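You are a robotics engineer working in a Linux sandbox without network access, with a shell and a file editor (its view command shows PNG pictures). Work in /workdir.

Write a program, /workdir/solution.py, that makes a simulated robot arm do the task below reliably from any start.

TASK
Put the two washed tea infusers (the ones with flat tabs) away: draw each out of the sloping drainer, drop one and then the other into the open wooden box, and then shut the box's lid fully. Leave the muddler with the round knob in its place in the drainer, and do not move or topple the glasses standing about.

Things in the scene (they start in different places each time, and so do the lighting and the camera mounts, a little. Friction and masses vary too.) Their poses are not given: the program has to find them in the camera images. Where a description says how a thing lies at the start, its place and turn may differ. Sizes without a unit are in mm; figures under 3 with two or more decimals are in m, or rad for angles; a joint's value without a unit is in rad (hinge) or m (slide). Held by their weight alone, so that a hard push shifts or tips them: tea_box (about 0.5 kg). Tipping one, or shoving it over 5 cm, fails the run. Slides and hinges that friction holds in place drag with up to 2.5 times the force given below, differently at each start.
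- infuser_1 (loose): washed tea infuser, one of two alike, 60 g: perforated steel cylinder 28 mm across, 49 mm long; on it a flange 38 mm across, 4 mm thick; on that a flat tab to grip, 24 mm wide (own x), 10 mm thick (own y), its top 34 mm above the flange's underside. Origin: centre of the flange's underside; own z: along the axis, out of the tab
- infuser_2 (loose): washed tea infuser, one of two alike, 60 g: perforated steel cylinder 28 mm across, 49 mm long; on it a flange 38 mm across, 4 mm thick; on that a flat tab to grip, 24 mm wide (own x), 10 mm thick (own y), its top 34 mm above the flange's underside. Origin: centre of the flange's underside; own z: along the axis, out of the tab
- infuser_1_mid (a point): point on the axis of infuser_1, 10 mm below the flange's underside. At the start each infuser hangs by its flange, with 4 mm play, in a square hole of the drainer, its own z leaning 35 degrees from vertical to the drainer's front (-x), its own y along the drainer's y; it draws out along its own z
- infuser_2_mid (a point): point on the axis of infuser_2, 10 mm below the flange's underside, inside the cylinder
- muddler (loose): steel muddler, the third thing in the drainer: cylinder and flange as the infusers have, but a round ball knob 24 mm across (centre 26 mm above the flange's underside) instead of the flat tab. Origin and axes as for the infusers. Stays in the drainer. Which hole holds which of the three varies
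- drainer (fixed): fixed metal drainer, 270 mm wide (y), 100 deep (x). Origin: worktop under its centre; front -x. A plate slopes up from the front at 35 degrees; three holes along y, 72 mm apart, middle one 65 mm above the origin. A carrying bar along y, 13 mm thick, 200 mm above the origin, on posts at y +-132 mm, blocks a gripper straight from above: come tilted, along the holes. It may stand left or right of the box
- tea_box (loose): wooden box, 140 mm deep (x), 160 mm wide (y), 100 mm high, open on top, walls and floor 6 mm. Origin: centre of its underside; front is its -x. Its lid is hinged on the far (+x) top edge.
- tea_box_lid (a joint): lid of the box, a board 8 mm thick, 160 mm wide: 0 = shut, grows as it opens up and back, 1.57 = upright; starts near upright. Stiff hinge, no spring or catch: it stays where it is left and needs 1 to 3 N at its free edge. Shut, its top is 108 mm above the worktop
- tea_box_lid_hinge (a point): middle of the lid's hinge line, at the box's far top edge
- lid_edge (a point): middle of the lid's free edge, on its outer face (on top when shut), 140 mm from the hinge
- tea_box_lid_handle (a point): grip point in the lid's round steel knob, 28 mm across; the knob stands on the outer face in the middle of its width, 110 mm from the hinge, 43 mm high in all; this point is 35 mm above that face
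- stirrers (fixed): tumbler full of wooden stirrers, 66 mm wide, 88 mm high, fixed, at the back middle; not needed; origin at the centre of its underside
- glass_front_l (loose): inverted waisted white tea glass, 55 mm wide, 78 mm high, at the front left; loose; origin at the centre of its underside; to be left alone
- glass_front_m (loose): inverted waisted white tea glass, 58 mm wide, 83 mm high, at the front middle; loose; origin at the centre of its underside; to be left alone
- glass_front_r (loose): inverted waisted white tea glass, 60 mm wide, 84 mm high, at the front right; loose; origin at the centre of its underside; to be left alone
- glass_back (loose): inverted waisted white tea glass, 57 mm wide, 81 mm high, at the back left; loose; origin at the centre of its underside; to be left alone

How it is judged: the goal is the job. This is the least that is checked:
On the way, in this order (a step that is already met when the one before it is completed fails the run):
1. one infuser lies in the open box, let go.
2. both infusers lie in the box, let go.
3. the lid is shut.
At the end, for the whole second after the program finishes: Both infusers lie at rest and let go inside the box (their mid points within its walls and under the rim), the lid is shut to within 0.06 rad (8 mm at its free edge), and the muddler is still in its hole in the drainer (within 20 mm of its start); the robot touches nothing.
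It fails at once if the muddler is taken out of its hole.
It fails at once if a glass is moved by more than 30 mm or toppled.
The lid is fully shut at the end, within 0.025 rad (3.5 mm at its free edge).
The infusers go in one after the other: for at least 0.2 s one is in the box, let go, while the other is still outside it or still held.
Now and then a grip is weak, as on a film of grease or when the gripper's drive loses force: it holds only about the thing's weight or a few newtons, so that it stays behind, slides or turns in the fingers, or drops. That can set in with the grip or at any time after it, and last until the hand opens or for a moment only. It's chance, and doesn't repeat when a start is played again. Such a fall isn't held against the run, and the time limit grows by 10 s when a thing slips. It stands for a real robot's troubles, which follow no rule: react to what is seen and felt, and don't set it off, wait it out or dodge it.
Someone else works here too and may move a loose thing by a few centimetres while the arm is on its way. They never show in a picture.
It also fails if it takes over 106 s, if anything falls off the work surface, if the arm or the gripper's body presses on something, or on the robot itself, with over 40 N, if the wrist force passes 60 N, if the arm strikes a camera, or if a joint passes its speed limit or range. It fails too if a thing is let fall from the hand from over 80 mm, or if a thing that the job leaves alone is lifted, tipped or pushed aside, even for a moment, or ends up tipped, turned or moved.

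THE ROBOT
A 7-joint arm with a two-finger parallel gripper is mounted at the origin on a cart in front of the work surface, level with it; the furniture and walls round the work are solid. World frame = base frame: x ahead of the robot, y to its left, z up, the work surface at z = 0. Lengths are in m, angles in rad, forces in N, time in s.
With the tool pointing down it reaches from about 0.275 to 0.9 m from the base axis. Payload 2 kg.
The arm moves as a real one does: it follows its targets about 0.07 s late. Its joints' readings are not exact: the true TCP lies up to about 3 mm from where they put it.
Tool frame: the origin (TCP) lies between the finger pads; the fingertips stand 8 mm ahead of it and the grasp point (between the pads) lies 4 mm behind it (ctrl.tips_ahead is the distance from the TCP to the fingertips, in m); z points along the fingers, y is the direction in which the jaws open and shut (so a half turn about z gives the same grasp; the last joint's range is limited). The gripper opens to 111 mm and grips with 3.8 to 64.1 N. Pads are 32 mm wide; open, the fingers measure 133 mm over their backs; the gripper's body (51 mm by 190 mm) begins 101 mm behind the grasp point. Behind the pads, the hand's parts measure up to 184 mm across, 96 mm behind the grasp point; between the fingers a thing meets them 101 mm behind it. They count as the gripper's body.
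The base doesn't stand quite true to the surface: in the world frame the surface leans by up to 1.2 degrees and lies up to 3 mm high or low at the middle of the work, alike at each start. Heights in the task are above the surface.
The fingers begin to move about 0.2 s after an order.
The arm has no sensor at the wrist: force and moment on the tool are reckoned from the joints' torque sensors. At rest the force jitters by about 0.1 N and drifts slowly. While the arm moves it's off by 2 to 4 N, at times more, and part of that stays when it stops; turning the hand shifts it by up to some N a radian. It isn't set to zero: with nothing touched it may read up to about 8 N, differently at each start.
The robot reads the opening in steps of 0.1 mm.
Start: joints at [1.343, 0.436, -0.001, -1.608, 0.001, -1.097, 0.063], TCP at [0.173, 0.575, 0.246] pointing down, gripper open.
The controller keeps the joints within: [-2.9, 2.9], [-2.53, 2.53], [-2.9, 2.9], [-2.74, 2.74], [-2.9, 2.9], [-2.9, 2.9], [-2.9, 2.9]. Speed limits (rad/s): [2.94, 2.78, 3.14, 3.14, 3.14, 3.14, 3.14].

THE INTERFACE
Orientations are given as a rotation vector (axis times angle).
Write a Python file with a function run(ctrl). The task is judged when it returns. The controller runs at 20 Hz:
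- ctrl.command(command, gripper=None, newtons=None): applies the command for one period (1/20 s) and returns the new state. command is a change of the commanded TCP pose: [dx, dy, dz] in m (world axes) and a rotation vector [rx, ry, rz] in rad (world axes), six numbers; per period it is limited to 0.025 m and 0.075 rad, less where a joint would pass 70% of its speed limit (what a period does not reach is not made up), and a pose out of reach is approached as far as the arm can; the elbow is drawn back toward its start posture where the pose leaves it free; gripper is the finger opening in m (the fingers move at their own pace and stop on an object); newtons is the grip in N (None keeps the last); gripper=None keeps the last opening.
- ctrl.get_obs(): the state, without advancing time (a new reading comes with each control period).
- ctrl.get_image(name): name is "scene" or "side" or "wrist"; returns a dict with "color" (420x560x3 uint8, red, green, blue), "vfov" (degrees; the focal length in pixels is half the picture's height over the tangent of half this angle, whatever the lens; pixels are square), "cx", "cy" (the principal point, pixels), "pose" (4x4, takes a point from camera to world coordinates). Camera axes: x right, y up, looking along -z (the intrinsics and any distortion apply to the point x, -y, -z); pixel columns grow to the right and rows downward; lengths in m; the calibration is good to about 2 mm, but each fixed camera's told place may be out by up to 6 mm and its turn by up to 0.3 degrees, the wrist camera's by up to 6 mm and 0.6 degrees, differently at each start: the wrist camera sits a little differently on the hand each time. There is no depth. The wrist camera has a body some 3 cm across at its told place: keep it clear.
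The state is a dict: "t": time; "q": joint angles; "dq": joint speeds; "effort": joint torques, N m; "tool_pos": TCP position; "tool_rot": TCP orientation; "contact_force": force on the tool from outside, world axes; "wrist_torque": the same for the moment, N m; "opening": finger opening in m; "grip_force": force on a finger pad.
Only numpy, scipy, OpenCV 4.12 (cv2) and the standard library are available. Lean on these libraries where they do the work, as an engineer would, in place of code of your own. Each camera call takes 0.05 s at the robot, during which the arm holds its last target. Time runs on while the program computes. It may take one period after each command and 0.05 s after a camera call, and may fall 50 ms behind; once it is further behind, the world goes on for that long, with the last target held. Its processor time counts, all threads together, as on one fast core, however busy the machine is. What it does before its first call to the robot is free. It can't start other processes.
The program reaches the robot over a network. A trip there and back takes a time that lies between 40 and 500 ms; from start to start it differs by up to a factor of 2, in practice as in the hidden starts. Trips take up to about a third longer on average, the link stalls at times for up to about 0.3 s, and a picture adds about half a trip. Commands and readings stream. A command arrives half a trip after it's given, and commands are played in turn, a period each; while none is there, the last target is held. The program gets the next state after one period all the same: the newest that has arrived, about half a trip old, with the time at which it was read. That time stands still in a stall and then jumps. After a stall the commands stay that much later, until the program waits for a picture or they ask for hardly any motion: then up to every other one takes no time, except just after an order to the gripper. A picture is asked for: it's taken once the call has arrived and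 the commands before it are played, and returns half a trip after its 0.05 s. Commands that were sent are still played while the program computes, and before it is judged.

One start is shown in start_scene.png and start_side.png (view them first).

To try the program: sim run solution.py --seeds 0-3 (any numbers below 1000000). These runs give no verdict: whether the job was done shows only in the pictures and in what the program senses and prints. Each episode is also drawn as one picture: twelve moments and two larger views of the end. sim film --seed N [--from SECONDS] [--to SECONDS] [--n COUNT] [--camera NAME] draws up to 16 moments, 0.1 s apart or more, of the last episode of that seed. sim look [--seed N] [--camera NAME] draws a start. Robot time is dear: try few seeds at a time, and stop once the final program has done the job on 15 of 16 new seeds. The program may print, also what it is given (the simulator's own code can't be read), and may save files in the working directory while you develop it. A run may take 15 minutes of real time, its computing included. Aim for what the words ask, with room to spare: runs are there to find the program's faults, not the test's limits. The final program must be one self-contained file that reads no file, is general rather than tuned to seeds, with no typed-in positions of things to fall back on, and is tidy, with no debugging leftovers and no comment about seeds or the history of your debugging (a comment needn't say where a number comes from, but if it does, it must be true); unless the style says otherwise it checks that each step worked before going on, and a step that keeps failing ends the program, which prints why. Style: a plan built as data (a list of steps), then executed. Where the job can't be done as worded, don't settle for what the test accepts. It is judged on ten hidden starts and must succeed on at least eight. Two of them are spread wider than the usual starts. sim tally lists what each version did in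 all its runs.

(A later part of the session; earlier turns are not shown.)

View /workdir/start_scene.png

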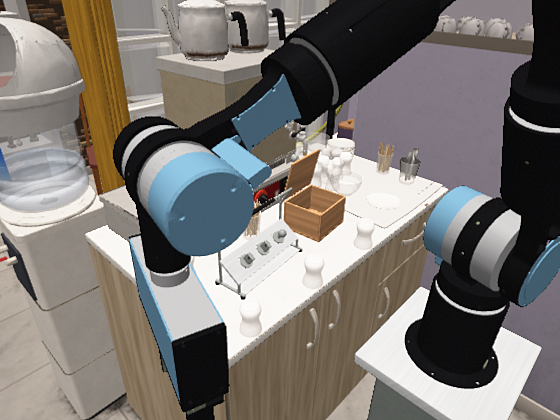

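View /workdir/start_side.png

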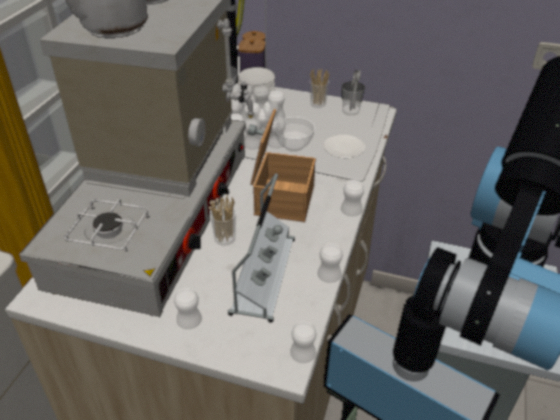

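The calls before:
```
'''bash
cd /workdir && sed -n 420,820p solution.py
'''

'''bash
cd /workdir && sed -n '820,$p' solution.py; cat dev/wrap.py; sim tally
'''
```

```text

# ---------------------------------------------------------------- drainer

ON_WORKTOP = np.array([0.05, 0.05, 0.004, 0.010, 0.010, 0.3])   # prior spread of a standing thing's pose


def head_outline(kind, eye):
    """What shows above the plate of a thing hanging in the drainer, in that thing's frame."""
    if kind == "tab":
        return in_sight(block_edges(TAB, 0.003), eye, [TAB])
    if kind == "ball":
        return ring(BALL_Z * Z, unit(eye - BALL_Z * Z), BALL_RADIUS, 30)
    either_head = ((-0.012, -0.011, 0.012), (0.012, 0.011, 0.036))
    return in_sight(ring(FLANGE_TOP * Z, Z, FLANGE_RADIUS, 28), eye, [either_head])


class DrainerModel:
    """Bar, posts, plate and flanges; p is the drainer's pose on the worktop."""

    def frames(self, p):
        return [standing(p)]

    def outlines(self, p, eye):
        eye = unapply(standing(p), eye)
        across = 0.8 * SLEEVE_RADIUS * unit(np.cross(Y, eye - BAR_Z * Z))
        upper = [rod((0, -SLEEVE_END, BAR_Z), (0, SLEEVE_END, BAR_Z), SLEEVE_RADIUS, 13, eye)]
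        lower = [placed(HOLES[1], block_edges((PLATE[0][:2] + (0.0,), PLATE[1]), 0.01))]
        for s in (-1, 1):
            end, top, knee = (0, s * SLEEVE_END, BAR_Z), (0, s * BAR_END, BAR_Z), (KNEE_X, s * BAR_END, KNEE_Z)
            upper += [rod(end, top, BAR_RADIUS, 10, eye), line(end - across, end + across, 4)]
            lower += [rod(top, knee, BAR_RADIUS, 9, eye), rod(knee, knee - 0.045 * Z, BAR_RADIUS, 6, eye)]
        lower += [placed(hole @ SEAT, head_outline("flange", unapply(hole, eye))) for hole in HOLES]
        return [np.vstack(upper + [in_sight(np.vstack(lower), eye, [BAR])])]


class HeadModel:
    """A thing hanging in one hole; p is its shift along the plate and its turn about its axis."""

    def __init__(self, drainer, hole, kinds):
        self.drainer, self.seat, self.kinds = drainer, drainer @ hole @ SEAT, kinds

    def frames(self, p):
        return [self.seat @ frame((p[0], p[1], 0), p[2] * Z)]

    def outlines(self, p, eye):
        pose = self.frames(p)[0]
        eye = unapply(pose, eye)
        outline = np.vstack([head_outline(kind, eye) for kind in self.kinds])
        return [in_sight(outline, eye, [BAR], np.linalg.inv(pose) @ self.drainer)]


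DRAINER_MODEL = DrainerModel()


def fit_drainer(view, guess):
    start = search(DRAINER_MODEL, view, guess, np.array([0.007, 0.007, 0.006, 0.015, 0.015, 0.05]))
    return fit(DRAINER_MODEL, view, start, guess, ON_WORKTOP, (2.5, 1.5))


def find_drainer(view):
    """Search the picture, flattened at the bar's height, for the bar's dark sleeve; returns (p, support)."""
    middle = view.on_level(view.centre - (0, 60), BAR_Z)
    grid = np.stack([*np.mgrid[-75:76, -160:161] * 0.002, np.zeros((151, 321))], axis=-1)
    shade = np.log(view.color.mean(2) + 20)
    candidates = []
    for yaw in np.radians(np.arange(-45, 46, 3)):
        points = apply(frame(middle, yaw * Z), grid)
        flat = view.sample(shade, view.project(points))
        strip, spot = cv2.blur(flat, (45, 3)), cv2.blur(flat, (5, 3))
        palest = cv2.dilate(spot, np.ones((1, 41), np.uint8))
        around = [np.roll(strip, k, 0) for k in (-6, 6)] + [np.roll(spot, k, 1) for k in (-30, 30)]
        score = np.where(view.sees(points), np.min(around, axis=0) - (strip + palest) / 2, -1)
        best = np.unravel_index(np.argmax(score), score.shape)
        candidates.append((score[best], np.r_[points[best][:2], 0, 0, 0, yaw]))
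    guesses = []
    for _, guess in sorted(candidates, key=lambda entry: -entry[0]):
        if sum(np.linalg.norm(guess[:2] - other[:2]) < 0.02 for other in guesses) < 2:
            guesses.append(guess)
    return best_of((fit_drainer(view, guess) for guess in guesses[:6]), enough=0.75)


Reading = namedtuple("Reading", "support pose")


def read_hole(view, drainer, hole, kind):
    """How well the picture shows a "tab" or a "ball" in the hole, and that thing's frame."""
    model = HeadModel(drainer, hole, [kind, "flange"])
    p, _ = fit(model, view, np.zeros(3), np.zeros(3), np.array([0.0015, 0.0015, 0.06]), (3, 2, 1.5))
    return Reading(view.support(world_outline(HeadModel(drainer, hole, [kind]), p, view.eye)), model.frames(p)[0])


# ---------------------------------------------------------------- box

class BoxModel:
    """Box and lid; p is the box's pose on the worktop followed by the lid's angle."""

    def frames(self, p):
        return [standing(p), standing(p) @ lid_frame(p[6])]

    def outlines(self, p, eye):
        eye, hinge = unapply(standing(p), eye), lid_frame(p[6])
        body = np.vstack([block_edges(BOX, 0.008), block_edges(CAVITY, 0.012)])
        lid = placed(hinge, np.vstack([block_edges(LID, 0.008), knob_outline(unapply(hinge, eye))]))
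        body, lid = (in_sight(in_sight(part, eye, WALLS + [FLOOR]), eye, [LID], hinge) for part in (body, lid))
        return [body, placed(np.linalg.inv(hinge), lid)]

    def solids(self, p):
        return list(zip(self.frames(p), (BOX, LID)))


BOX_MODEL = BoxModel()


def knob_outline(eye):
    """The knob's head, in the lid's frame."""
    top = KNOB + 0.008 * Z
    return np.vstack([rod(KNOB - 0.004 * Z, top, KNOB_RADIUS, 5, eye), rim(top, Z, KNOB_RADIUS, 16, eye)])


def wood_match(view, p):
    """How well, 0 to 1, the box's silhouette agrees with the wood in and around it."""
    silhouette = view.silhouette(BOX_MODEL.solids(p))
    counted = grown(silhouette, 25) & ~view.blind & ~view.silhouette([(standing(p), MOUTH)])
    return np.mean((view.wood[counted] > 0) == silhouette[counted]) if counted.any() else 0.0


def find_box(view, known=None):
    """Match the box's silhouette to the wood-coloured pixels, then fit its edges; returns (p, quality)."""
    gain = cv2.resize(view.wood, None, fx=0.5, fy=0.5, interpolation=cv2.INTER_AREA)
    if known is None:
        starts = [np.r_[view.on_level(centre, 0.1)[:2], 0, 0, 0, yaw, np.pi / 2] for level in (0.9, 0.0)
                  for centre in largest_blobs(without_specks(view.wood > level, 15), 2) for yaw in (0.0, -0.35, 0.35)]
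    else:
        starts = [known] + [np.append(known[:6], angle) for angle in (0.0, 0.5, 1.0, 1.5)]
    free = [0, 1, 5, 6]

    def locate(start):
        def filled(q):
            p = start.copy()
            p[free] = q
            return p

        def misfit(q):
            return 300 * (q[3] - start[6]) ** 2 - gain[view.silhouette(BOX_MODEL.solids(filled(q)), 0.5)].sum()

        simplex = start[free] + np.vstack([np.zeros(4), np.diag([0.02, 0.02, 0.15, 0.1])])
        guess = filled(minimize(misfit, start[free], method="Nelder-Mead",
                                options=dict(initial_simplex=simplex, xatol=1e-3, fatol=5, maxfev=200)).x)
        near = search(BOX_MODEL, view, guess, np.array([0.010, 0.010, 0.006, 0.015, 0.015, 0.10, 0.15]))
        p, support = fit(BOX_MODEL, view, near, guess, np.append(ON_WORKTOP, 0.3), (3, 2, 1.5))
        return p, support * wood_match(view, p)

    return best_of(map(locate, starts), enough=0.72)


def track_box(view, known):
    """The box's pose if it is still about where it was, else None."""
    near = search(BOX_MODEL, view, known, np.array([0.005, 0.005, 0.004, 0.01, 0.01, 0.03, 0.06]))
    p, support = fit(BOX_MODEL, view, near, known, np.array([0.01, 0.01, 0.002, 0.005, 0.005, 0.05, 0.1]), (2.5, 1.5))
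    return p if support > 0.68 and wood_match(view, p) > 0.75 else None


def box_contents(view, p):
    """Points, in the box's frame, at which steel shows inside the box; and the area they cover."""
    cell = 0.002
    grid = np.stack([*np.mgrid[-31:32, -36:37] * cell, np.full((63, 73), 0.022)], axis=-1)
    steel = view.silhouette([(standing(p), MOUTH)]) & (view.wood < -0.3)
    steel &= ~grown(view.silhouette(box_solids(p)[-2:]), 5)
    covered = view.sample(steel.astype(np.float32), view.project(apply(standing(p), grid))) > 0.5
    covered = without_specks(covered, 3) > 0
    return grid[covered], covered.sum() * cell ** 2


# ---------------------------------------------------------------- a dropped infuser

class LyingModel:
    """An infuser on its side; p is (x, y, z, rise of its axis, heading of its axis, spin)."""

    rise = np.arctan2(FLANGE_RADIUS - CUP_RADIUS, CUP_LENGTH)

    def frames(self, p):
        return [frame(p[:3], p[4] * Z) @ frame(rotvec=(np.pi / 2 - p[3]) * Y) @ frame(rotvec=p[5] * Z)]

    def outlines(self, p, eye):
        eye = unapply(self.frames(p)[0], eye)
        return [np.vstack([rod(-CUP_LENGTH * Z, -0.003 * Z, CUP_RADIUS, 14, eye),
                           rim(-CUP_LENGTH * Z, -Z, CUP_RADIUS, 20, eye),
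                           rim(0 * Z, -Z, FLANGE_RADIUS, 20, eye), rim(FLANGE_TOP * Z, Z, FLANGE_RADIUS, 20, eye),
                           in_sight(block_edges(TAB, 0.005), eye, [TAB])])]


LYING_MODEL = LyingModel()


def find_newcomer(before, now, explained, farthest):
    """Middle and heading of the largest thing that has darkened the picture, nearer than x = farthest."""
    darker = (before.color / before.white - now.color / now.white).mean(2) > 0.07
    known = now.silhouette(explained) | now.blind | (now.wood > 0) | (before.wood > 0)
    nearer = now.on_level(np.stack(np.mgrid[:now.cols, :now.rows]).T, CUP_RADIUS)[..., 0] < farthest
    count, labels, stats, _ = cv2.connectedComponentsWithStats(without_specks(darker & nearer & ~grown(known, 5), 5))
    if count < 2 or stats[1:, cv2.CC_STAT_AREA].max() < 120:
        raise Failure("an infuser is missing and does not show on the worktop")
    pixels = np.argwhere(labels == 1 + np.argmax(stats[1:, cv2.CC_STAT_AREA]))[:, ::-1]
    points = now.on_level(pixels, CUP_RADIUS)
    axis = np.linalg.eigh(np.cov(points[:, :2].T))[1][:, 1]
    return points.mean(0), np.arctan2(axis[1], axis[0])


def fit_lying(view, middle, heading):
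    def locate(along, turn, spin):
        direction = np.array([np.cos(heading + turn), np.sin(heading + turn)])
        guess = np.r_[middle[:2] + along * direction, FLANGE_RADIUS, LYING_MODEL.rise, heading + turn, spin]
        near = search(LYING_MODEL, view, guess, np.array([0.010, 0.010, 0.002, 0.02, 0.3, 0.4]))
        return fit(LYING_MODEL, view, near, guess, np.array([0.05, 0.05, 0.002, 0.03, 0.5, 0.5]), (3, 2, 1.5))

    starts = itertools.product((0.014, -0.002, 0.030), (0, np.pi), (0, np.pi / 3, -np.pi / 3))
    p, support = best_of((locate(*start) for start in starts), enough=0.85)
    if support < 0.5:
        raise Failure("the dropped infuser does not lie flat in plain sight")
    return LYING_MODEL.frames(p)[0]


def clutter_near(view, centre, explained):
    """Points that may belong to unmodelled things, such as the glasses, round a place on the worktop."""
    edges = (gradient(view.color.mean(2)) > 0.015 * view.white.mean()) & ~grown(view.silhouette(explained) | view.blind, 9)
    pixels = np.argwhere(edges)[::3, ::-1]
    points = np.vstack([view.on_level(pixels, z) for z in (0.01, 0.04, 0.07)])
    return points[np.linalg.norm(points[:, :2] - centre[:2], axis=1) < 0.13]


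# ---------------------------------------------------------------- clearance

def edge_points(solids):
    return np.vstack([apply(pose, np.vstack([block_edges(block, 0.012)[:, :3], corners(block)]))
                      for pose, block in solids])


def distance(points, solids):
    """Least distance from the points to the solids, negative inside them, at most 0.1."""
    least = 0.1
    for pose, (low, high) in solids:
        local = unapply(pose, points)
        out = np.maximum(low - local, local - high)
        least = np.min(np.linalg.norm(np.maximum(out, 0), axis=1) + np.minimum(out.max(1), 0), initial=least)
    return least


class Clearance:
    """Gap between the hand at a given pose and the obstacles."""

    def __init__(self, hand, obstacles):
        self.hand, self.obstacles = hand, obstacles
        self.hand_points, self.obstacle_points = edge_points(hand), edge_points(obstacles)

    def at(self, pose):
        return min(distance(apply(pose, self.hand_points), self.obstacles),
                   distance(unapply(pose, self.obstacle_points), self.hand))

    def along(self, route, useless=-np.inf):
        """The least gap on straight ways between the route's poses; stops at one that is useless."""
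        least = self.at(route[0])
        for a, b in zip(route, route[1:]):
            length = np.linalg.norm(change(a, b) * np.repeat([1, 0.15], 3))
            for share in np.linspace(0, 1, 2 + int(length / 0.022))[1:]:
                least = min(least, self.at(between(a, b, share)))
                if least < useless:
                    return least
        return least


# ---------------------------------------------------------------- arm model
# Only the hand's pose can be commanded. Much of the work lies near poses where the shoulder's or the
# wrist's axes line up; passed badly, they stall the hand or swing the elbow out into the furniture.
# So routes are rehearsed on a model of the controller, fitted to logged joint readings.

LINKS = np.array([(0, 0.090, 0.3076), (0, 0, 0), (0, -0.078, 0.5282), (0, 0, 0),
                  (0, -0.050, 0.4222), (0, 0, 0), (0, 0, 0.3472)])
AXES = [(2, 1), (1, 1), (2, 1), (1, -1), (2, 1), (1, -1), (2, 1)]        # (own axis, sense) per joint
HOME = np.array([1.343, 0.436, 0.0, -1.608, 0.0, -1.097, 0.063])
HOMING_RATE = 0.75 * np.array([0, 1, 1, 1, 1, 1, 0])                     # per s
JOINT_RANGE = np.array([2.9, 2.53, 2.9, 2.74, 2.9, 2.9, 2.9])
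JOINT_SPEED = np.array([2.94, 2.78, 3.14, 3.14, 3.14, 3.14, 3.14])
TURN_RATE, EASE = 0.9, 0.4

# A straight move to a pose, and the time spent standing after it.
Leg = namedtuple("Leg", "pose speed pause", defaults=(0.0,))


def travel_time(step, speed):
    return max(np.linalg.norm(step[:3]) / speed, np.linalg.norm(step[3:]) / TURN_RATE)


def jacobians(q):
    """The tool's Jacobian for each row of joint angles."""
    basis, place = np.tile(np.eye(3), (len(q), 1, 1)), np.zeros((len(q), 3))
    axes, origins = np.empty((2, len(q), 7, 3))
    for joint, (axis, sense) in enumerate(AXES):
        axes[:, joint], origins[:, joint] = sense * basis[:, axis], place
        c, s = np.cos(q[:, joint, None]), sense * np.sin(q[:, joint, None])
        u, v = (axis + 1) % 3, (axis + 2) % 3
        basis[:, u], basis[:, v] = c * basis[:, u] + s * basis[:, v], c * basis[:, v] - s * basis[:, u]
        place = place + LINKS[joint] @ basis
    return np.concatenate([np.cross(axes, place[:, None] - origins), axes], axis=2).transpose(0, 2, 1)


def rehearse(q, start, routes, steps=18):
    """For each route (a list of legs) from joint angles q at pose start: how badly it strains the arm.

    Strain is 0 if the arm keeps clear of singular poses, of its limits, and of a twisted elbow or wrist.
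    """
    count = max(map(len, routes))
    twists, times = np.zeros((len(routes), count, 6)), np.zeros((len(routes), count, 2))
    for k, route in enumerate(routes):
        for i, (pose, leg) in enumerate(zip([start] + [leg.pose for leg in route], route)):
            twists[k, i] = change(pose, leg.pose)
            times[k, i] = travel_time(twists[k, i], leg.speed) + EASE, leg.pause
    q, records = np.tile(q, (len(routes), 1)), []
    for i in range(count):
        moving = [(twists[:, i] / steps, times[:, i, :1] / steps)] * steps
        pausing = [(0 * twists[:, i], times[:, i, 1:] / 3)] * 3 * int(times[:, i, 1].any())
        for twist, dt in moving + pausing:
            jacobian = jacobians(q)
            inverse = np.linalg.inv(jacobian @ jacobian.transpose(0, 2, 1) + 1e-5 * np.eye(6))
            drift = HOMING_RATE * (HOME - q) * dt
            step = drift + np.einsum("nji,njk,nk->ni", jacobian, inverse, twist - np.einsum("nij,nj->ni", jacobian, drift))
            q = q + step
            records.append((0.08 - np.trace(inverse, axis1=1, axis2=2) ** -0.5,
                            np.abs(q[:, [2, 4]]).max(1) - 1.1,
                            (np.abs(q) - JOINT_RANGE).max(1) + 0.05,
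                            (np.abs(step) / JOINT_SPEED).max(1) / np.maximum(dt[:, 0], 1e-3) - 0.42))
    records = np.array(records) / np.array([0.02, 0.2, 0.03, 0.12])[:, None]
    excess = np.maximum(records, 0) ** 2
    return (excess.max(0) + excess[-1]).sum(0)


def detours(start, goal, count=110):
    """Lists of via poses: none, some higher and nearer the robot, and some scattered round the way."""
    yield []
    for lift in ((-0.025, 0, 0.01), (-0.03, 0, 0.05), (-0.01, 0, 0.11), (0, 0, 0.20)):
        a, b = shifted(start, lift), shifted(goal, lift)
        near_a, near_b = (shifted(pose, (min(a[0, 3], b[0, 3]) - pose[0, 3]) * X) for pose in (a, b))
        yield from ([a], [b], [near_a], [near_b], [a, b], [near_a, near_b])
    rng = np.random.default_rng(0)
    for k in range(count):
        vias = []
        for share in np.sort(rng.uniform(0, 1, 1 + k % 2)):
            via = between(start, goal, share)
            via[:3, :3] = frame(rotvec=rng.uniform((-0.3, -0.25, -0.2), (0.3, 0.35, 0.2)))[:3, :3] @ via[:3, :3]
            via[:3, 3] += rng.uniform((-0.07, -0.06, 0.0), (0.03, 0.06, 0.10)) * rng.uniform(0.2, 1)
            via[2, 3] = max(via[2, 3], 0.15)
            vias.append(via)
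        yield vias


# ---------------------------------------------------------------- arm

PERIOD = 0.05


def ramp(duration):
    """Shares of a way covered per period, at even speed with soft ends."""
    periods = max(1, int(np.ceil(duration / PERIOD)))
    speed = np.convolve(np.ones(periods), np.hanning(round(EASE / PERIOD) + 2)[1:-1])
    return np.cumsum(speed) / speed.sum()


class Arm:
    def __init__(self, ctrl):
        self.ctrl = ctrl
        self.state = ctrl.get_obs()
        self.target = self.pose
        self.mount = self.mount_error = None

    @property
    def pose(self):
        return frame(self.state["tool_pos"], self.state["tool_rot"])

    @property
    def joints(self):
        return np.array(self.state["q"])

    @property
    def time(self):
        return self.state["t"]

    @property
    def opening(self):
        return self.state["opening"]

    @property
    def grip(self):
        return self.state["grip_force"]

    @property
    def force(self):
        return np.array(self.state["contact_force"])

    def send(self, pose, gripper=None, newtons=None):
        self.state = self.ctrl.command(change(self.target, pose), gripper, newtons)
        self.target = pose
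```

```text

    def wait(self, seconds):
        for _ in range(round(seconds / PERIOD)):
            self.send(self.target)

    def move(self, goal, speed=0.3, limit=20.0):
        """Go straight to goal; back out if the force on the hand changes by more than limit."""
        start, unloaded, step = self.target, self.force, change(self.target, goal)
        for share in ramp(travel_time(step, speed)):
            self.send(between(start, goal, share))
            if np.linalg.norm(self.force - unloaded) > limit:
                self.move(start, 0.15, np.inf)
                raise Failure("the hand met something on its way")

    def settle(self):
        """Wait until the delayed readings show the arm at rest; returns its pose."""
        began, poses, stamp = self.time, [], -1.0
        while True:
            self.send(self.target)
            if self.time > stamp:
                poses, stamp = poses[-2:] + [self.pose], self.time
            if len(poses) == 3:
                still = np.linalg.norm(change(poses[0], poses[2])[:3]) < 8e-4
                there = np.linalg.norm(change(self.target, poses[2])[:3]) < 0.002
                if still and (there or self.time > began + 1.2) or self.time > began + 3:
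                    return between(between(poses[0], poses[1], 0.5), poses[2], 1 / 3)

    def arrive(self, goal, speed=0.3):
        """Move in free space and make up for what the arm fell short by."""
        for _ in range(3):
            self.move(goal, speed)
            self.target = self.settle()
            miss = change(self.target, goal)
            if np.linalg.norm(miss[:3]) < 0.004 and np.linalg.norm(miss[3:]) < 0.02:
                return
        if np.linalg.norm(miss[:3]) > 0.015:
            raise Failure("a pose is out of the arm's reach")

    def start_fingers(self, opening, newtons=None):
        self.send(self.target, opening, newtons)

    def open(self, opening):
        self.start_fingers(opening)
        deadline = self.time + 3
        while abs(self.opening - opening) > 0.003 and self.time < deadline:
            self.send(self.target)

    def close(self, newtons):
        """Close the fingers until they stop."""
        before, began = self.opening, self.time
        self.start_fingers(0.0, newtons)
        last, since = before, began
        while self.time < began + 3.5:
            self.send(self.target)
            if abs(self.opening - last) > 3e-4:
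                last, since = self.opening, self.time
            elif last < before - 0.002 and self.time > since + 0.25:
                return

    def calibrate_camera(self):
        self.open(OPEN)
        self.target = self.settle()
        shot = self.ctrl.get_image("wrist")
        told = np.linalg.inv(self.target) @ shot["pose"]
        self.mount = calibrate_mount(shot, told)
        self.mount_error = np.linalg.inv(told) @ self.mount

    def look(self, held=None):
        shot = self.ctrl.get_image("wrist")
        self.state = self.ctrl.get_obs()
        camera = shot["pose"] @ self.mount_error
        tool = camera @ np.linalg.inv(self.mount)
        hand = gripper_solids(self.opening) + infuser_solids(held)
        return View(shot, camera, [(tool @ pose, block) for pose, block in hand])


# ---------------------------------------------------------------- the job

OVERVIEW = hand_pose((0.33, 0.0, 0.48), 0.33)              # world frame
FURTHER_VIEWS = [hand_pose((0.50, y, 0.44), 0.22) for y in (0.10, -0.10)]
DRAINER_VIEW = hand_pose((-0.095, 0.0, 0.180), 0.24)       # drainer's frame
BOX_VIEW = hand_pose((-0.065, 0.0, 0.240), 0.22)           # box's frame
CARRY_HEIGHT, ABOVE_LID = 0.215, 0.280
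GRIP_FORCE, KNOB_FORCE, PIVOT_FORCE = 25.0, 45.0, 10.0
KNOB_OPENING = 0.070
LID_SHUT = 0.015                                           # largest lid angle taken as shut
LID_PRESS = 0.016                                          # longest stroke of the last press
INFUSER_AREA = 0.0020                                      # of one lying in the box, seen from above

# How an infuser is taken: tool poses before and at the grip, the legs after it, the finger openings
# before and in the grip, the infuser's frame in the tool frame, and the hand's tilt for letting go.
Pick = namedtuple("Pick", "above grasp exits opening width load release_tilt")

# One way of doing a thing: the pose it starts from, the legs that follow, and its drawback in seconds.
Option = namedtuple("Option", "choice above opening then drawback", defaults=(None, (), 0.0))


def crowding(gap, wanted):
    """The drawback, in seconds, of having less room than wanted."""
    return 600 * max(0.0, wanted - gap)


def drainer_picks(hanging):
    """Grips on the tab of a hanging infuser, the plainest first; all draw it out along its axis.

    The flat tab allows any tilt of the hand, and the play in the hole a slight lean to the side.
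    """
    upright = [(tilt, 0.0) for tilt in (0.52, 0.70, 0.40, 0.85, 0.30)]
    for tilt, lean in upright + list(itertools.product((0.52, 0.80, 0.36), (0.14, -0.14))):
        infuser = hanging @ frame(FLANGE_RADIUS * abs(lean) * Z, lean * X)
        in_infuser = hand_pose((0, 0, 0.021 + 0.008 * abs(tilt - SLOPE)), tilt - SLOPE)
        grasp, out = infuser @ in_infuser, infuser[:3, 2]
        raised = shifted(grasp, 0.085 * out)
        raised[2, 3] = CARRY_HEIGHT
        exits = [Leg(shifted(grasp, 0.063 * out), 0.07), Leg(raised, 0.2)]
        yield Pick(shifted(grasp, 0.045 * out), grasp, exits, 0.044, 0.010, np.linalg.inv(in_infuser), tilt - 0.1)


def worktop_picks(infuser):
    """Grips on a lying infuser, across its cup or over its ends, each with how awkward it is."""
    heading = np.arctan2(infuser[1, 2], infuser[0, 2])
    grips = [(-0.025, heading, 0.046, 0.028, roll) for roll in (0.0, -0.25, 0.25)]
    grips.append((-0.0075, heading + np.pi / 2, 0.101, 0.083, 0.0))
    for (along, yaw, opening, width, roll), tilt in itertools.product(grips, (0.0, 0.25, 0.5, -0.25, -0.5)):
        yaw = (yaw + np.pi / 2) % np.pi - np.pi / 2
        grasp = hand_pose(apply(infuser, along * Z), tilt, yaw) @ frame(rotvec=roll * X)
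        lowest = apply(grasp, edge_points(gripper_solids(opening)))[:, 2].min()
        back = max(0.0, infuser[2, 3] - FLANGE_RADIUS + 0.004 - lowest) / -grasp[2, 2]
        grasp = grasp @ frame(-back * Z)
        above = grasp @ frame(-0.11 * Z)
        if back < 0.005:
            exits = [Leg(above, 0.12), Leg(shifted(above, (CARRY_HEIGHT - above[2, 3]) * Z), 0.2)]
            yield (Pick(above, grasp, exits, opening, width, np.linalg.inv(grasp) @ infuser, 0.3),
                   abs(tilt) + 2 * abs(roll) + 0.3 * abs(yaw) + 5 * width)


class Job:
    """What is known of the scene, and the actions that the plan is made of."""

    def __init__(self, ctrl):
        self.arm = Arm(ctrl)
        self.drainer = self.box = None      # model parameters
        self.overview = None                # (picture, box) as they were at the start
        self.muddler = None                 # index of its hole
        self.drainer_empty = False
        self.pick = None
        self.swing = None
        self.held = None                    # the held infuser's frame, in the tool frame
        self.contents, self.covered = np.zeros((0, 3)), 0.0

    def obstacles(self):
        return drainer_solids(standing(self.drainer)) + box_solids(self.box)

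    def choose_route(self, option, leeway):
        """The legs to an option's start that best balance time, room and the strain to the option's end.

        Returns them with their drawback. Room is judged as if the lid might stand `leeway` nearer.
        """
        start, goal = self.arm.target, option.above
        routes = [[Leg(via, speed) for via in vias] + [Leg(goal, speed, 0.6)]
                  for vias in detours(start, goal) for speed in (0.3, 0.14)]
        times = np.array([sum(travel_time(change(a, leg.pose), leg.speed) + EASE
                              for a, leg in zip([start] + [leg.pose for leg in route], route)) for route in routes])
        costs = times - times.min() + 2 * rehearse(self.arm.joints, start, [route + list(option.then) for route in routes])

        hand, lid = hand_solids(max(self.arm.opening, option.opening or 0), self.held), BOX_MODEL.frames(self.box)[1]
        shifts = leeway * np.array([(-1, -1, 0), (-1, 1, 0)]) if leeway else []
        clearance = Clearance(hand, self.obstacles())
        wary = Clearance(hand, self.obstacles() + [(shifted(lid, shift), LID) for shift in shifts])
        wanted = min(0.024, wary.at(start), wary.at(goal)) - 0.003
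        needed = min(0.004, clearance.at(start), clearance.at(goal)) - 0.001
        best, least = None, np.inf
        for k in np.argsort(costs):
            if costs[k] >= least:
                break
            poses = [start] + [leg.pose for leg in routes[k]]
            gap = wary.along(poses, useless=max(wanted - (least - costs[k]) / crowding(0, 1), needed - 2 * leeway))
            cost = costs[k] + crowding(gap, wanted)
            if cost < least and (gap >= needed or clearance.along(poses, useless=needed) >= needed):
                best, least = routes[k], cost
        return best, least

    def approach(self, options, leeway=0.0):
        """Go to the start of the first option that is easy, or else of the least awkward; returns its choice."""
        arm = self.arm
        if np.linalg.norm(change(arm.target, arm.pose)[:3]) > 0.004:
            arm.target = arm.settle()
        chosen, route, least = None, None, np.inf
        for option in options:
            if option.drawback < least:
                legs, drawback = self.choose_route(option, leeway)
                if option.drawback + drawback < least:
                    chosen, route, least = option, legs, option.drawback + drawback
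            if least < 2.5:
                break
        if route is None:
            raise Failure("there is no room for the hand")
        if chosen.opening is not None:
            arm.start_fingers(chosen.opening)
        for leg in route[:-1]:
            arm.move(leg.pose, leg.speed)
        arm.arrive(chosen.above, route[-1].speed)
        if chosen.opening is not None:
            arm.open(chosen.opening)
        return chosen.choice

    def travel(self, goal, opening=None, leeway=0.0):
        self.approach([Option(None, goal, opening)], leeway)

    def grip(self, above, grasp, opening, width, newtons):
        """Go in from above and close on a thing of the given width; back out if the grip is not sound."""
        arm = self.arm
        arm.move(grasp, speed=0.06, limit=12)
        arm.wait(0.1)
        arm.close(newtons)
        felt, force = arm.opening, arm.grip
        if abs(felt - width) > 0.003 + 0.05 * width or force < newtons / 2:
            arm.open(opening)
            arm.move(above, speed=0.1)
            raise Failure(f"the grip is not sound ({felt * 1000:.1f} mm, {force:.0f} N)")

    def holding(self):
        if self.arm.opening < 0.007:
            self.held = None
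        return self.held is not None

    def check_held(self):
        if not self.holding():
            raise Failure("the infuser slipped from the fingers")

    def view_box(self):
        """Take up the viewing pose over the box, wherever it is now, and measure the box."""
        for _ in range(3):
            before = self.box
            self.travel(standing(before) @ BOX_VIEW, OPEN if self.held is None else None, leeway=0.02)
            if self.held is not None:
                self.check_held()
            view = self.arm.look(self.held)
            box = track_box(view, before)
            if box is None:
                box, quality = find_box(view, before)
                if quality < 0.45:
                    raise Failure("the box was not recognised from close by")
            self.box = box
            if np.linalg.norm(box[:2] - before[:2]) < 0.015:
                return view
        raise Failure("the box does not stay in one place")

    # -- getting to know the scene

    def calibrate(self):
        self.arm.calibrate_camera()

    def survey(self):
        drainers, boxes, views = [], [], []
        for pose in [OVERVIEW] + FURTHER_VIEWS:
            self.arm.arrive(pose)
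            views.append(self.arm.look())
            drainers.append(find_drainer(views[-1]))
            boxes.append(find_box(views[-1]))
            (self.drainer, drainer_quality), (self.box, box_quality) = best_of(drainers), best_of(boxes)
            if drainer_quality > 0.65 and box_quality > 0.6:
                break
        if drainer_quality < 0.5 or box_quality < 0.45:
            raise Failure(f"the {'drainer' if drainer_quality < 0.5 else 'box'} was not found")
        self.overview = views[0], self.box
        print(f"         drainer at {self.drainer[:2].round(3)}, box at {self.box[:2].round(3)}")

    # -- infusers

    def find_infuser(self):
        """Bring the hand before the next infuser: in the drainer, or else one that was dropped."""
        hanging = [] if self.drainer_empty else self.read_drainer()
        self.drainer_empty = not hanging
        picks = self.hanging_picks(hanging) if hanging else self.dropped_picks()
        self.pick = self.approach(Option(pick, pick.above, pick.opening, [Leg(pick.grasp, 0.06, 1.0), *pick.exits], drawback)
                                  for pick, drawback in picks)

    def read_drainer(self):
        """The frames of the infusers in the drainer."""
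        self.travel(standing(self.drainer) @ DRAINER_VIEW, OPEN)
        view = self.arm.look()
        drainer, support = fit_drainer(view, self.drainer)
        if support < 0.45:
            raise Failure("the drainer was not recognised from close by")
        self.drainer = drainer
        tabs = [read_hole(view, standing(drainer), hole, "tab") for hole in HOLES]
        if self.muddler is None:
            balls = [read_hole(view, standing(drainer), hole, "ball") for hole in HOLES]
            roundness = [ball.support - tab.support for ball, tab in zip(balls, tabs)]
            if max(roundness) - np.median(roundness) < 0.25:
                raise Failure("the muddler cannot be told from the infusers")
            self.muddler = np.argmax(roundness)
        return [tab.pose for k, tab in enumerate(tabs) if k != self.muddler and tab.support > 0.38]

    def hanging_picks(self, infusers):
        """(pick, drawback) for the infuser nearest the box."""
        nearest = min(infusers, key=lambda pose: np.linalg.norm(pose[:2, 3] - self.box[:2]))
        clearance = Clearance(hand_solids(0.044), handle_solids(standing(self.drainer)) + box_solids(self.box))
        for rank, pick in enumerate(drainer_picks(nearest)):
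            gap = clearance.along([pick.grasp, *(leg.pose for leg in pick.exits)], useless=0.001)
            if gap > 0.001:
                yield pick, crowding(gap, 0.016) + (0.2 * rank if rank < 5 else 4.0)

    def dropped_picks(self):
        """Find an infuser on the worktop; returns (pick, drawback) for the best grips on it."""
        before, old_box = self.overview
        self.travel(OVERVIEW, OPEN)
        view = self.arm.look()
        box, quality = find_box(view, self.box)
        self.box = box if quality > 0.6 else self.box
        explained = [solid for p in (old_box, self.box) for solid in BOX_MODEL.solids(p) + box_solids(p)]
        explained.append((standing(self.drainer) @ HOLES[1], HEADS))
        middle, heading = find_newcomer(before, view, explained, max(self.drainer[0], self.box[0]) + 0.07)

        self.travel(hand_pose((middle[0] - 0.07, middle[1], ABOVE_LID), 0.22))
        view = self.arm.look()
        infuser = fit_lying(view, middle, heading)
        print(f"         a dropped infuser lies at {infuser[:2, 3].round(3)}")
        clutter = clutter_near(view, middle, self.obstacles() + BOX_MODEL.solids(self.box) + infuser_solids(infuser))
        picks = []
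        for pick, awkwardness in worktop_picks(infuser):
            hand = hand_solids(pick.opening)
            low = (pick.grasp, between(pick.grasp, pick.above, 0.3))
            gap = min(Clearance(hand, self.obstacles()).along([pick.grasp, *(leg.pose for leg in pick.exits)], 0.001),
                      *(distance(unapply(pose, clutter), hand) for pose in low))
            if gap > 0.001:
                picks.append((pick, crowding(gap, 0.012) + 2 * awkwardness))
        return sorted(picks, key=lambda entry: entry[1])[:5]

    def grip_infuser(self):
        pick = self.pick
        self.grip(pick.above, pick.grasp, pick.opening, pick.width, GRIP_FORCE)
        self.held = pick.load

    def draw_infuser(self):
        for leg in self.pick.exits:
            self.arm.move(leg.pose, leg.speed)
        self.check_held()

    def releases(self):
        """Options for letting go low in the box, clear of its walls, its contents and the drainer."""
        box, hand = standing(self.box), hand_solids(self.pick.opening, self.held)
        clearance, load = Clearance(hand, self.obstacles()), edge_points(infuser_solids(self.held))
        contents = np.vstack([self.contents[::3] * (1, 1, 0) + z * Z for z in (0.015, 0.028, 0.040)])

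        def rated(attitude, y, rise):
            low, high = apply(attitude, load).min(0), apply(attitude, load).max(0)
            pose = shifted(attitude, (min(0.046 - high[0], 0.01), y - (low[1] + high[1]) / 4, FLOOR[1][2] + rise - low[2]))
            gap = clearance.along([box @ pose, shifted(box @ pose, 0.06 * Z)], useless=0.003)
            if len(contents):
                free = distance(unapply(pose, contents), hand)
                in_the_way = crowding(free, 0.003) + 0.1 * crowding(free, 0.015)
            else:
                in_the_way = 0.2 * crowding(abs(y), 0.024)
            drawback = crowding(gap, 0.008) + 0.2 * crowding(gap, 0.016) + in_the_way + 120 * (rise - 0.010)
            return box @ pose, -drawback if gap > 0.003 else -np.inf

        for tilt, yaw in ((0, 0), (-0.12, 0), (0, 0.4), (0, -0.4), (0.25, 0), (-0.25, 0)):
            attitude = hand_pose((0, 0, 0), self.pick.release_tilt + tilt, yaw)
            pose, merit = best_of(rated(attitude, y, rise) for y in np.linspace(-0.032, 0.032, 9) for rise in (0.010, 0.038))
            if pose is not None:
                above = shifted(pose, 0.115 * Z)
                yield Option((above, pose), above, None, [Leg(pose, 0.09, 0.8), Leg(above, 0.2)], 4 * abs(tilt) - merit)

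    def lower_infuser(self):
        arm = self.arm
        above, release = self.approach(self.releases())
        self.check_held()
        seen = track_box(arm.look(self.held), self.box)
        if seen is None or np.linalg.norm(seen[:2] - self.box[:2]) > 0.005:
            raise Failure("the box has moved")
        arm.move(release, speed=0.09, limit=12)
        arm.wait(0.1)
        arm.open(self.pick.opening)
        self.held = None
        arm.wait(0.2)
        arm.move(above, speed=0.2)

    def check_stowed(self):
        view = self.view_box()
        contents, covered = box_contents(view, self.box)
        print(f"         steel covers {covered * 1e4:.0f} cm2 of the box's floor")
        if covered < self.covered + 0.3 * INFUSER_AREA:
            raise Failure("the infuser is not in the box")
        self.contents, self.covered = contents, covered

    # -- lid

    def knob_pose(self, angle, tilt, inward=0.0):
        """The hand on the knob at a lid angle, the knob drawn toward the hinge by `inward`."""
        knob = apply(lid_frame(angle), KNOB - inward * unit(KNOB))
        return standing(self.box) @ hand_pose(knob, tilt) @ frame(0.002 * Z)

    def lid_path(self, tilt, steep, last_tilt):
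        """(pose, grip) per period of the swing.

        While the lid is steep a plain pull would tip or drag the box, so the hand grips hard and turns
        with the lid. Lower down the knob pivots between the pads under a light grip.
        """
        start = self.box[6]
        for angle in start * (1 - ramp(abs(start) / 0.4)):
            if start > steep:
                leaning = np.interp(angle, (0, steep, start), (last_tilt, tilt + start - steep, tilt))
            else:
                leaning = last_tilt
            inward = np.clip(0.015 * min(start - angle, angle - steep + 0.1), 0, 0.0015)
            yield self.knob_pose(angle, leaning, inward), KNOB_FORCE if angle > steep + 0.1 else PIVOT_FORCE

    def swings(self):
        """Options for shutting the lid by its knob, the plainest first."""
        clearance = Clearance(hand_solids(KNOB_OPENING), drainer_solids(standing(self.drainer)))
        tilt = np.clip(np.pi / 2 - self.box[6] + 0.1, 0.2, 0.5)
        for rank, (steep, last_tilt) in enumerate(((0.95, 0.55), (0.95, 0.35), (0.95, 0.8), (1.15, 0.35), (1.15, 0.15))):
            path = list(self.lid_path(tilt, steep, last_tilt))
            poses = [pose for pose, _ in path]
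            pressed = shifted(poses[-1], -LID_PRESS * Z)
            gap = min(map(clearance.at, poses[::8] + [pressed]))
            if gap > 0:
                above = poses[0] @ frame(-0.065 * Z)
                legs = [Leg(poses[0], 0.06, 1.0), *(Leg(pose, 0.06) for pose in poses[16::20]), Leg(pressed, 0.06, 1.0),
                        Leg(pressed @ frame(-0.070 * Z), 0.15)]
                yield Option((above, path), above, KNOB_OPENING, legs, crowding(gap, 0.012) + 0.7 * rank)

    def grip_knob(self):
        above, self.swing = self.approach(self.swings())
        grasp = self.swing[0][0]
        view = self.arm.look()
        seen = track_box(view, self.box)
        lid = BOX_MODEL.frames(self.box if seen is None else seen)[1]
        knob_shows = view.support(placed(lid, knob_outline(unapply(lid, view.eye))), 2.0) > 0.6
        if not knob_shows or np.linalg.norm(apply(lid, KNOB) - grasp[:3, 3]) > 0.010:
            raise Failure("the knob is not where it was")
        self.grip(above, grasp, KNOB_OPENING, 0.0275, KNOB_FORCE)

    def hold_knob_to(self, pose, newtons, unloaded):
        self.arm.send(pose, 0.0, newtons)
        if self.arm.opening < 0.021 or self.arm.grip < PIVOT_FORCE / 2:
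            raise Failure("the knob slipped from the fingers")
        if np.linalg.norm(self.arm.force - unloaded) > 38:
            raise Failure("the lid resists")

    def swing_lid(self):
        """Swing the lid down and press until it is felt to seat; the light grip limits that press."""
        arm, unloaded = self.arm, self.arm.force
        try:
            for pose, newtons in self.swing:
                self.hold_knob_to(pose, newtons, unloaded)
            for depth in np.linspace(0, LID_PRESS, 17):
                self.hold_knob_to(shifted(pose, -depth * Z), PIVOT_FORCE, unloaded)
                if depth > 0.006 and arm.force[2] - unloaded[2] > 12:
                    break
        except Failure:
            self.leave_knob()
            arm.move(shifted(arm.target, max(0.0, ABOVE_LID - arm.target[2, 3]) * Z))
            raise
        arm.wait(0.2)
        self.leave_knob()
        self.box = np.append(self.box[:6], 0.0)

    def leave_knob(self):
        self.arm.open(KNOB_OPENING)
        self.arm.move(self.arm.target @ frame(-0.070 * Z), speed=0.15)

    def check_shut(self):
        self.view_box()
        print(f"         lid at {self.box[6]:.3f} rad, box at {self.box[:2].round(3)}")
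        if self.box[6] > LID_SHUT:
            raise Failure("the lid is not shut")


# ---------------------------------------------------------------- the plan

# A step that fails sends the plan to the step named in `resume`, or is repeated if there is none.
# With an infuser still in the hand it goes to `resume_holding` in the same way.
Step = namedtuple("Step", "name action resume resume_holding", defaults=(None, None))
TRIES = 4


def build_plan():
    plan = [Step("calibrate the wrist camera", Job.calibrate), Step("survey the worktop", Job.survey)]
    for which in ("the first infuser", "the second infuser"):
        find, carry, check = f"find {which}", f"carry {which}", f"see {which} in the box"
        plan += [Step(find, Job.find_infuser),
                 Step(f"grip {which}", Job.grip_infuser, find),
                 Step(f"draw out {which}", Job.draw_infuser, find),
                 Step(carry, Job.view_box, check),
                 Step(f"lower {which}", Job.lower_infuser, check, carry),
                 Step(check, Job.check_stowed, find)]
    return plan + [Step("grip the knob", Job.grip_knob, "see the lid shut"),
                   Step("swing the lid", Job.swing_lid, "see the lid shut"),
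                   Step("see the lid shut", Job.check_shut, "grip the knob")]


def run(ctrl):
    plan, job = build_plan(), Job(ctrl)
    names = [step.name for step in plan]
    failures, index = Counter(), 0
    while index < len(plan):
        step = plan[index]
        print(f"{job.arm.time:5.1f} s  {step.name}")
        try:
            step.action(job)
            index += 1
        except Failure as failure:
            print(f"         failed: {failure}")
            failures[step.name] += 1
            if failures[step.name] == TRIES:
                print(f"Stopped: could not {step.name} in {TRIES} tries: {failure}")
                return
            index = names.index((step.resume_holding if job.holding() else step.resume) or step.name)
    print(f"{job.arm.time:5.1f} s  done")


np.set_printoptions(precision=4,suppress=True,linewidth=170)
_run=run
def run(ctrl):
    import pickle,os,traceback
    log=[];ims=[];cnt=[None]
    od=Job.draw_infuser
    def dr(job):
        if cnt[0] is None and DROP: cnt[0]=DROP
        od(job)
    Job.draw_infuser=dr
    class C:
        tips_ahead=ctrl.tips_ahead
        def get_obs(s): return ctrl.get_obs()
        def command(s,c,g=None,n=None):
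            if cnt[0] is not None:
                cnt[0]-=1
                if cnt[0]==0: g=0.016
                if cnt[0]==-7: g=0.0
            o=ctrl.command(c,g,n);log.append(dict(o,cmd=np.array(c),g=g,n=n));return o
        def get_image(s,n):
            im=ctrl.get_image(n);ims.append((n,im,ctrl.get_obs()));return im
    try: _run(C())
    except Exception: traceback.print_exc(); print(traceback.format_exc())
    finally:
        k=len([f for f in os.listdir('data') if f.startswith('r') and f.endswith('pkl')])
        pickle.dump((log,ims),open(f'data/r{k}.pkl','wb'));print('saved',k)
version 1, dev/p0.py: 1 runs, on seeds 0; peak wrist force 0 N, highest fall 0 mm, largest shift of a thing to be left alone 0 mm
version 2, dev/p1.py: 2 runs, on seeds 0-1; peak wrist force 1 N, highest fall 0 mm, largest shift of a thing to be left alone 0 mm
version 3, dev/try.py: 1 runs, on seeds 0; peak wrist force 21 N, highest fall 14 mm, largest shift of a thing to be left alone 0 mm
version 4, dev/try.py: 4 runs, on seeds 1-2,6,11; peak wrist force 23 N, highest fall 13 mm, largest shift of a thing to be left alone 0 mm
version 5, dev/try34.py: 1 runs, on seeds 3; peak wrist force 53 N, highest fall 776 mm, largest shift of a thing to be left alone 934 mm
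version 6, dev/try52.py: 1 runs, on seeds 4; peak wrist force 18 N, highest fall 75 mm, largest shift of a thing to be left alone 0 mm
version 7, dev/try0.py: 4 runs, on seeds 15,20,42,45; peak wrist force 22 N, highest fall 14 mm, largest shift of a thing to be left alone 0 mm
The program as it stands hasn't run.
```

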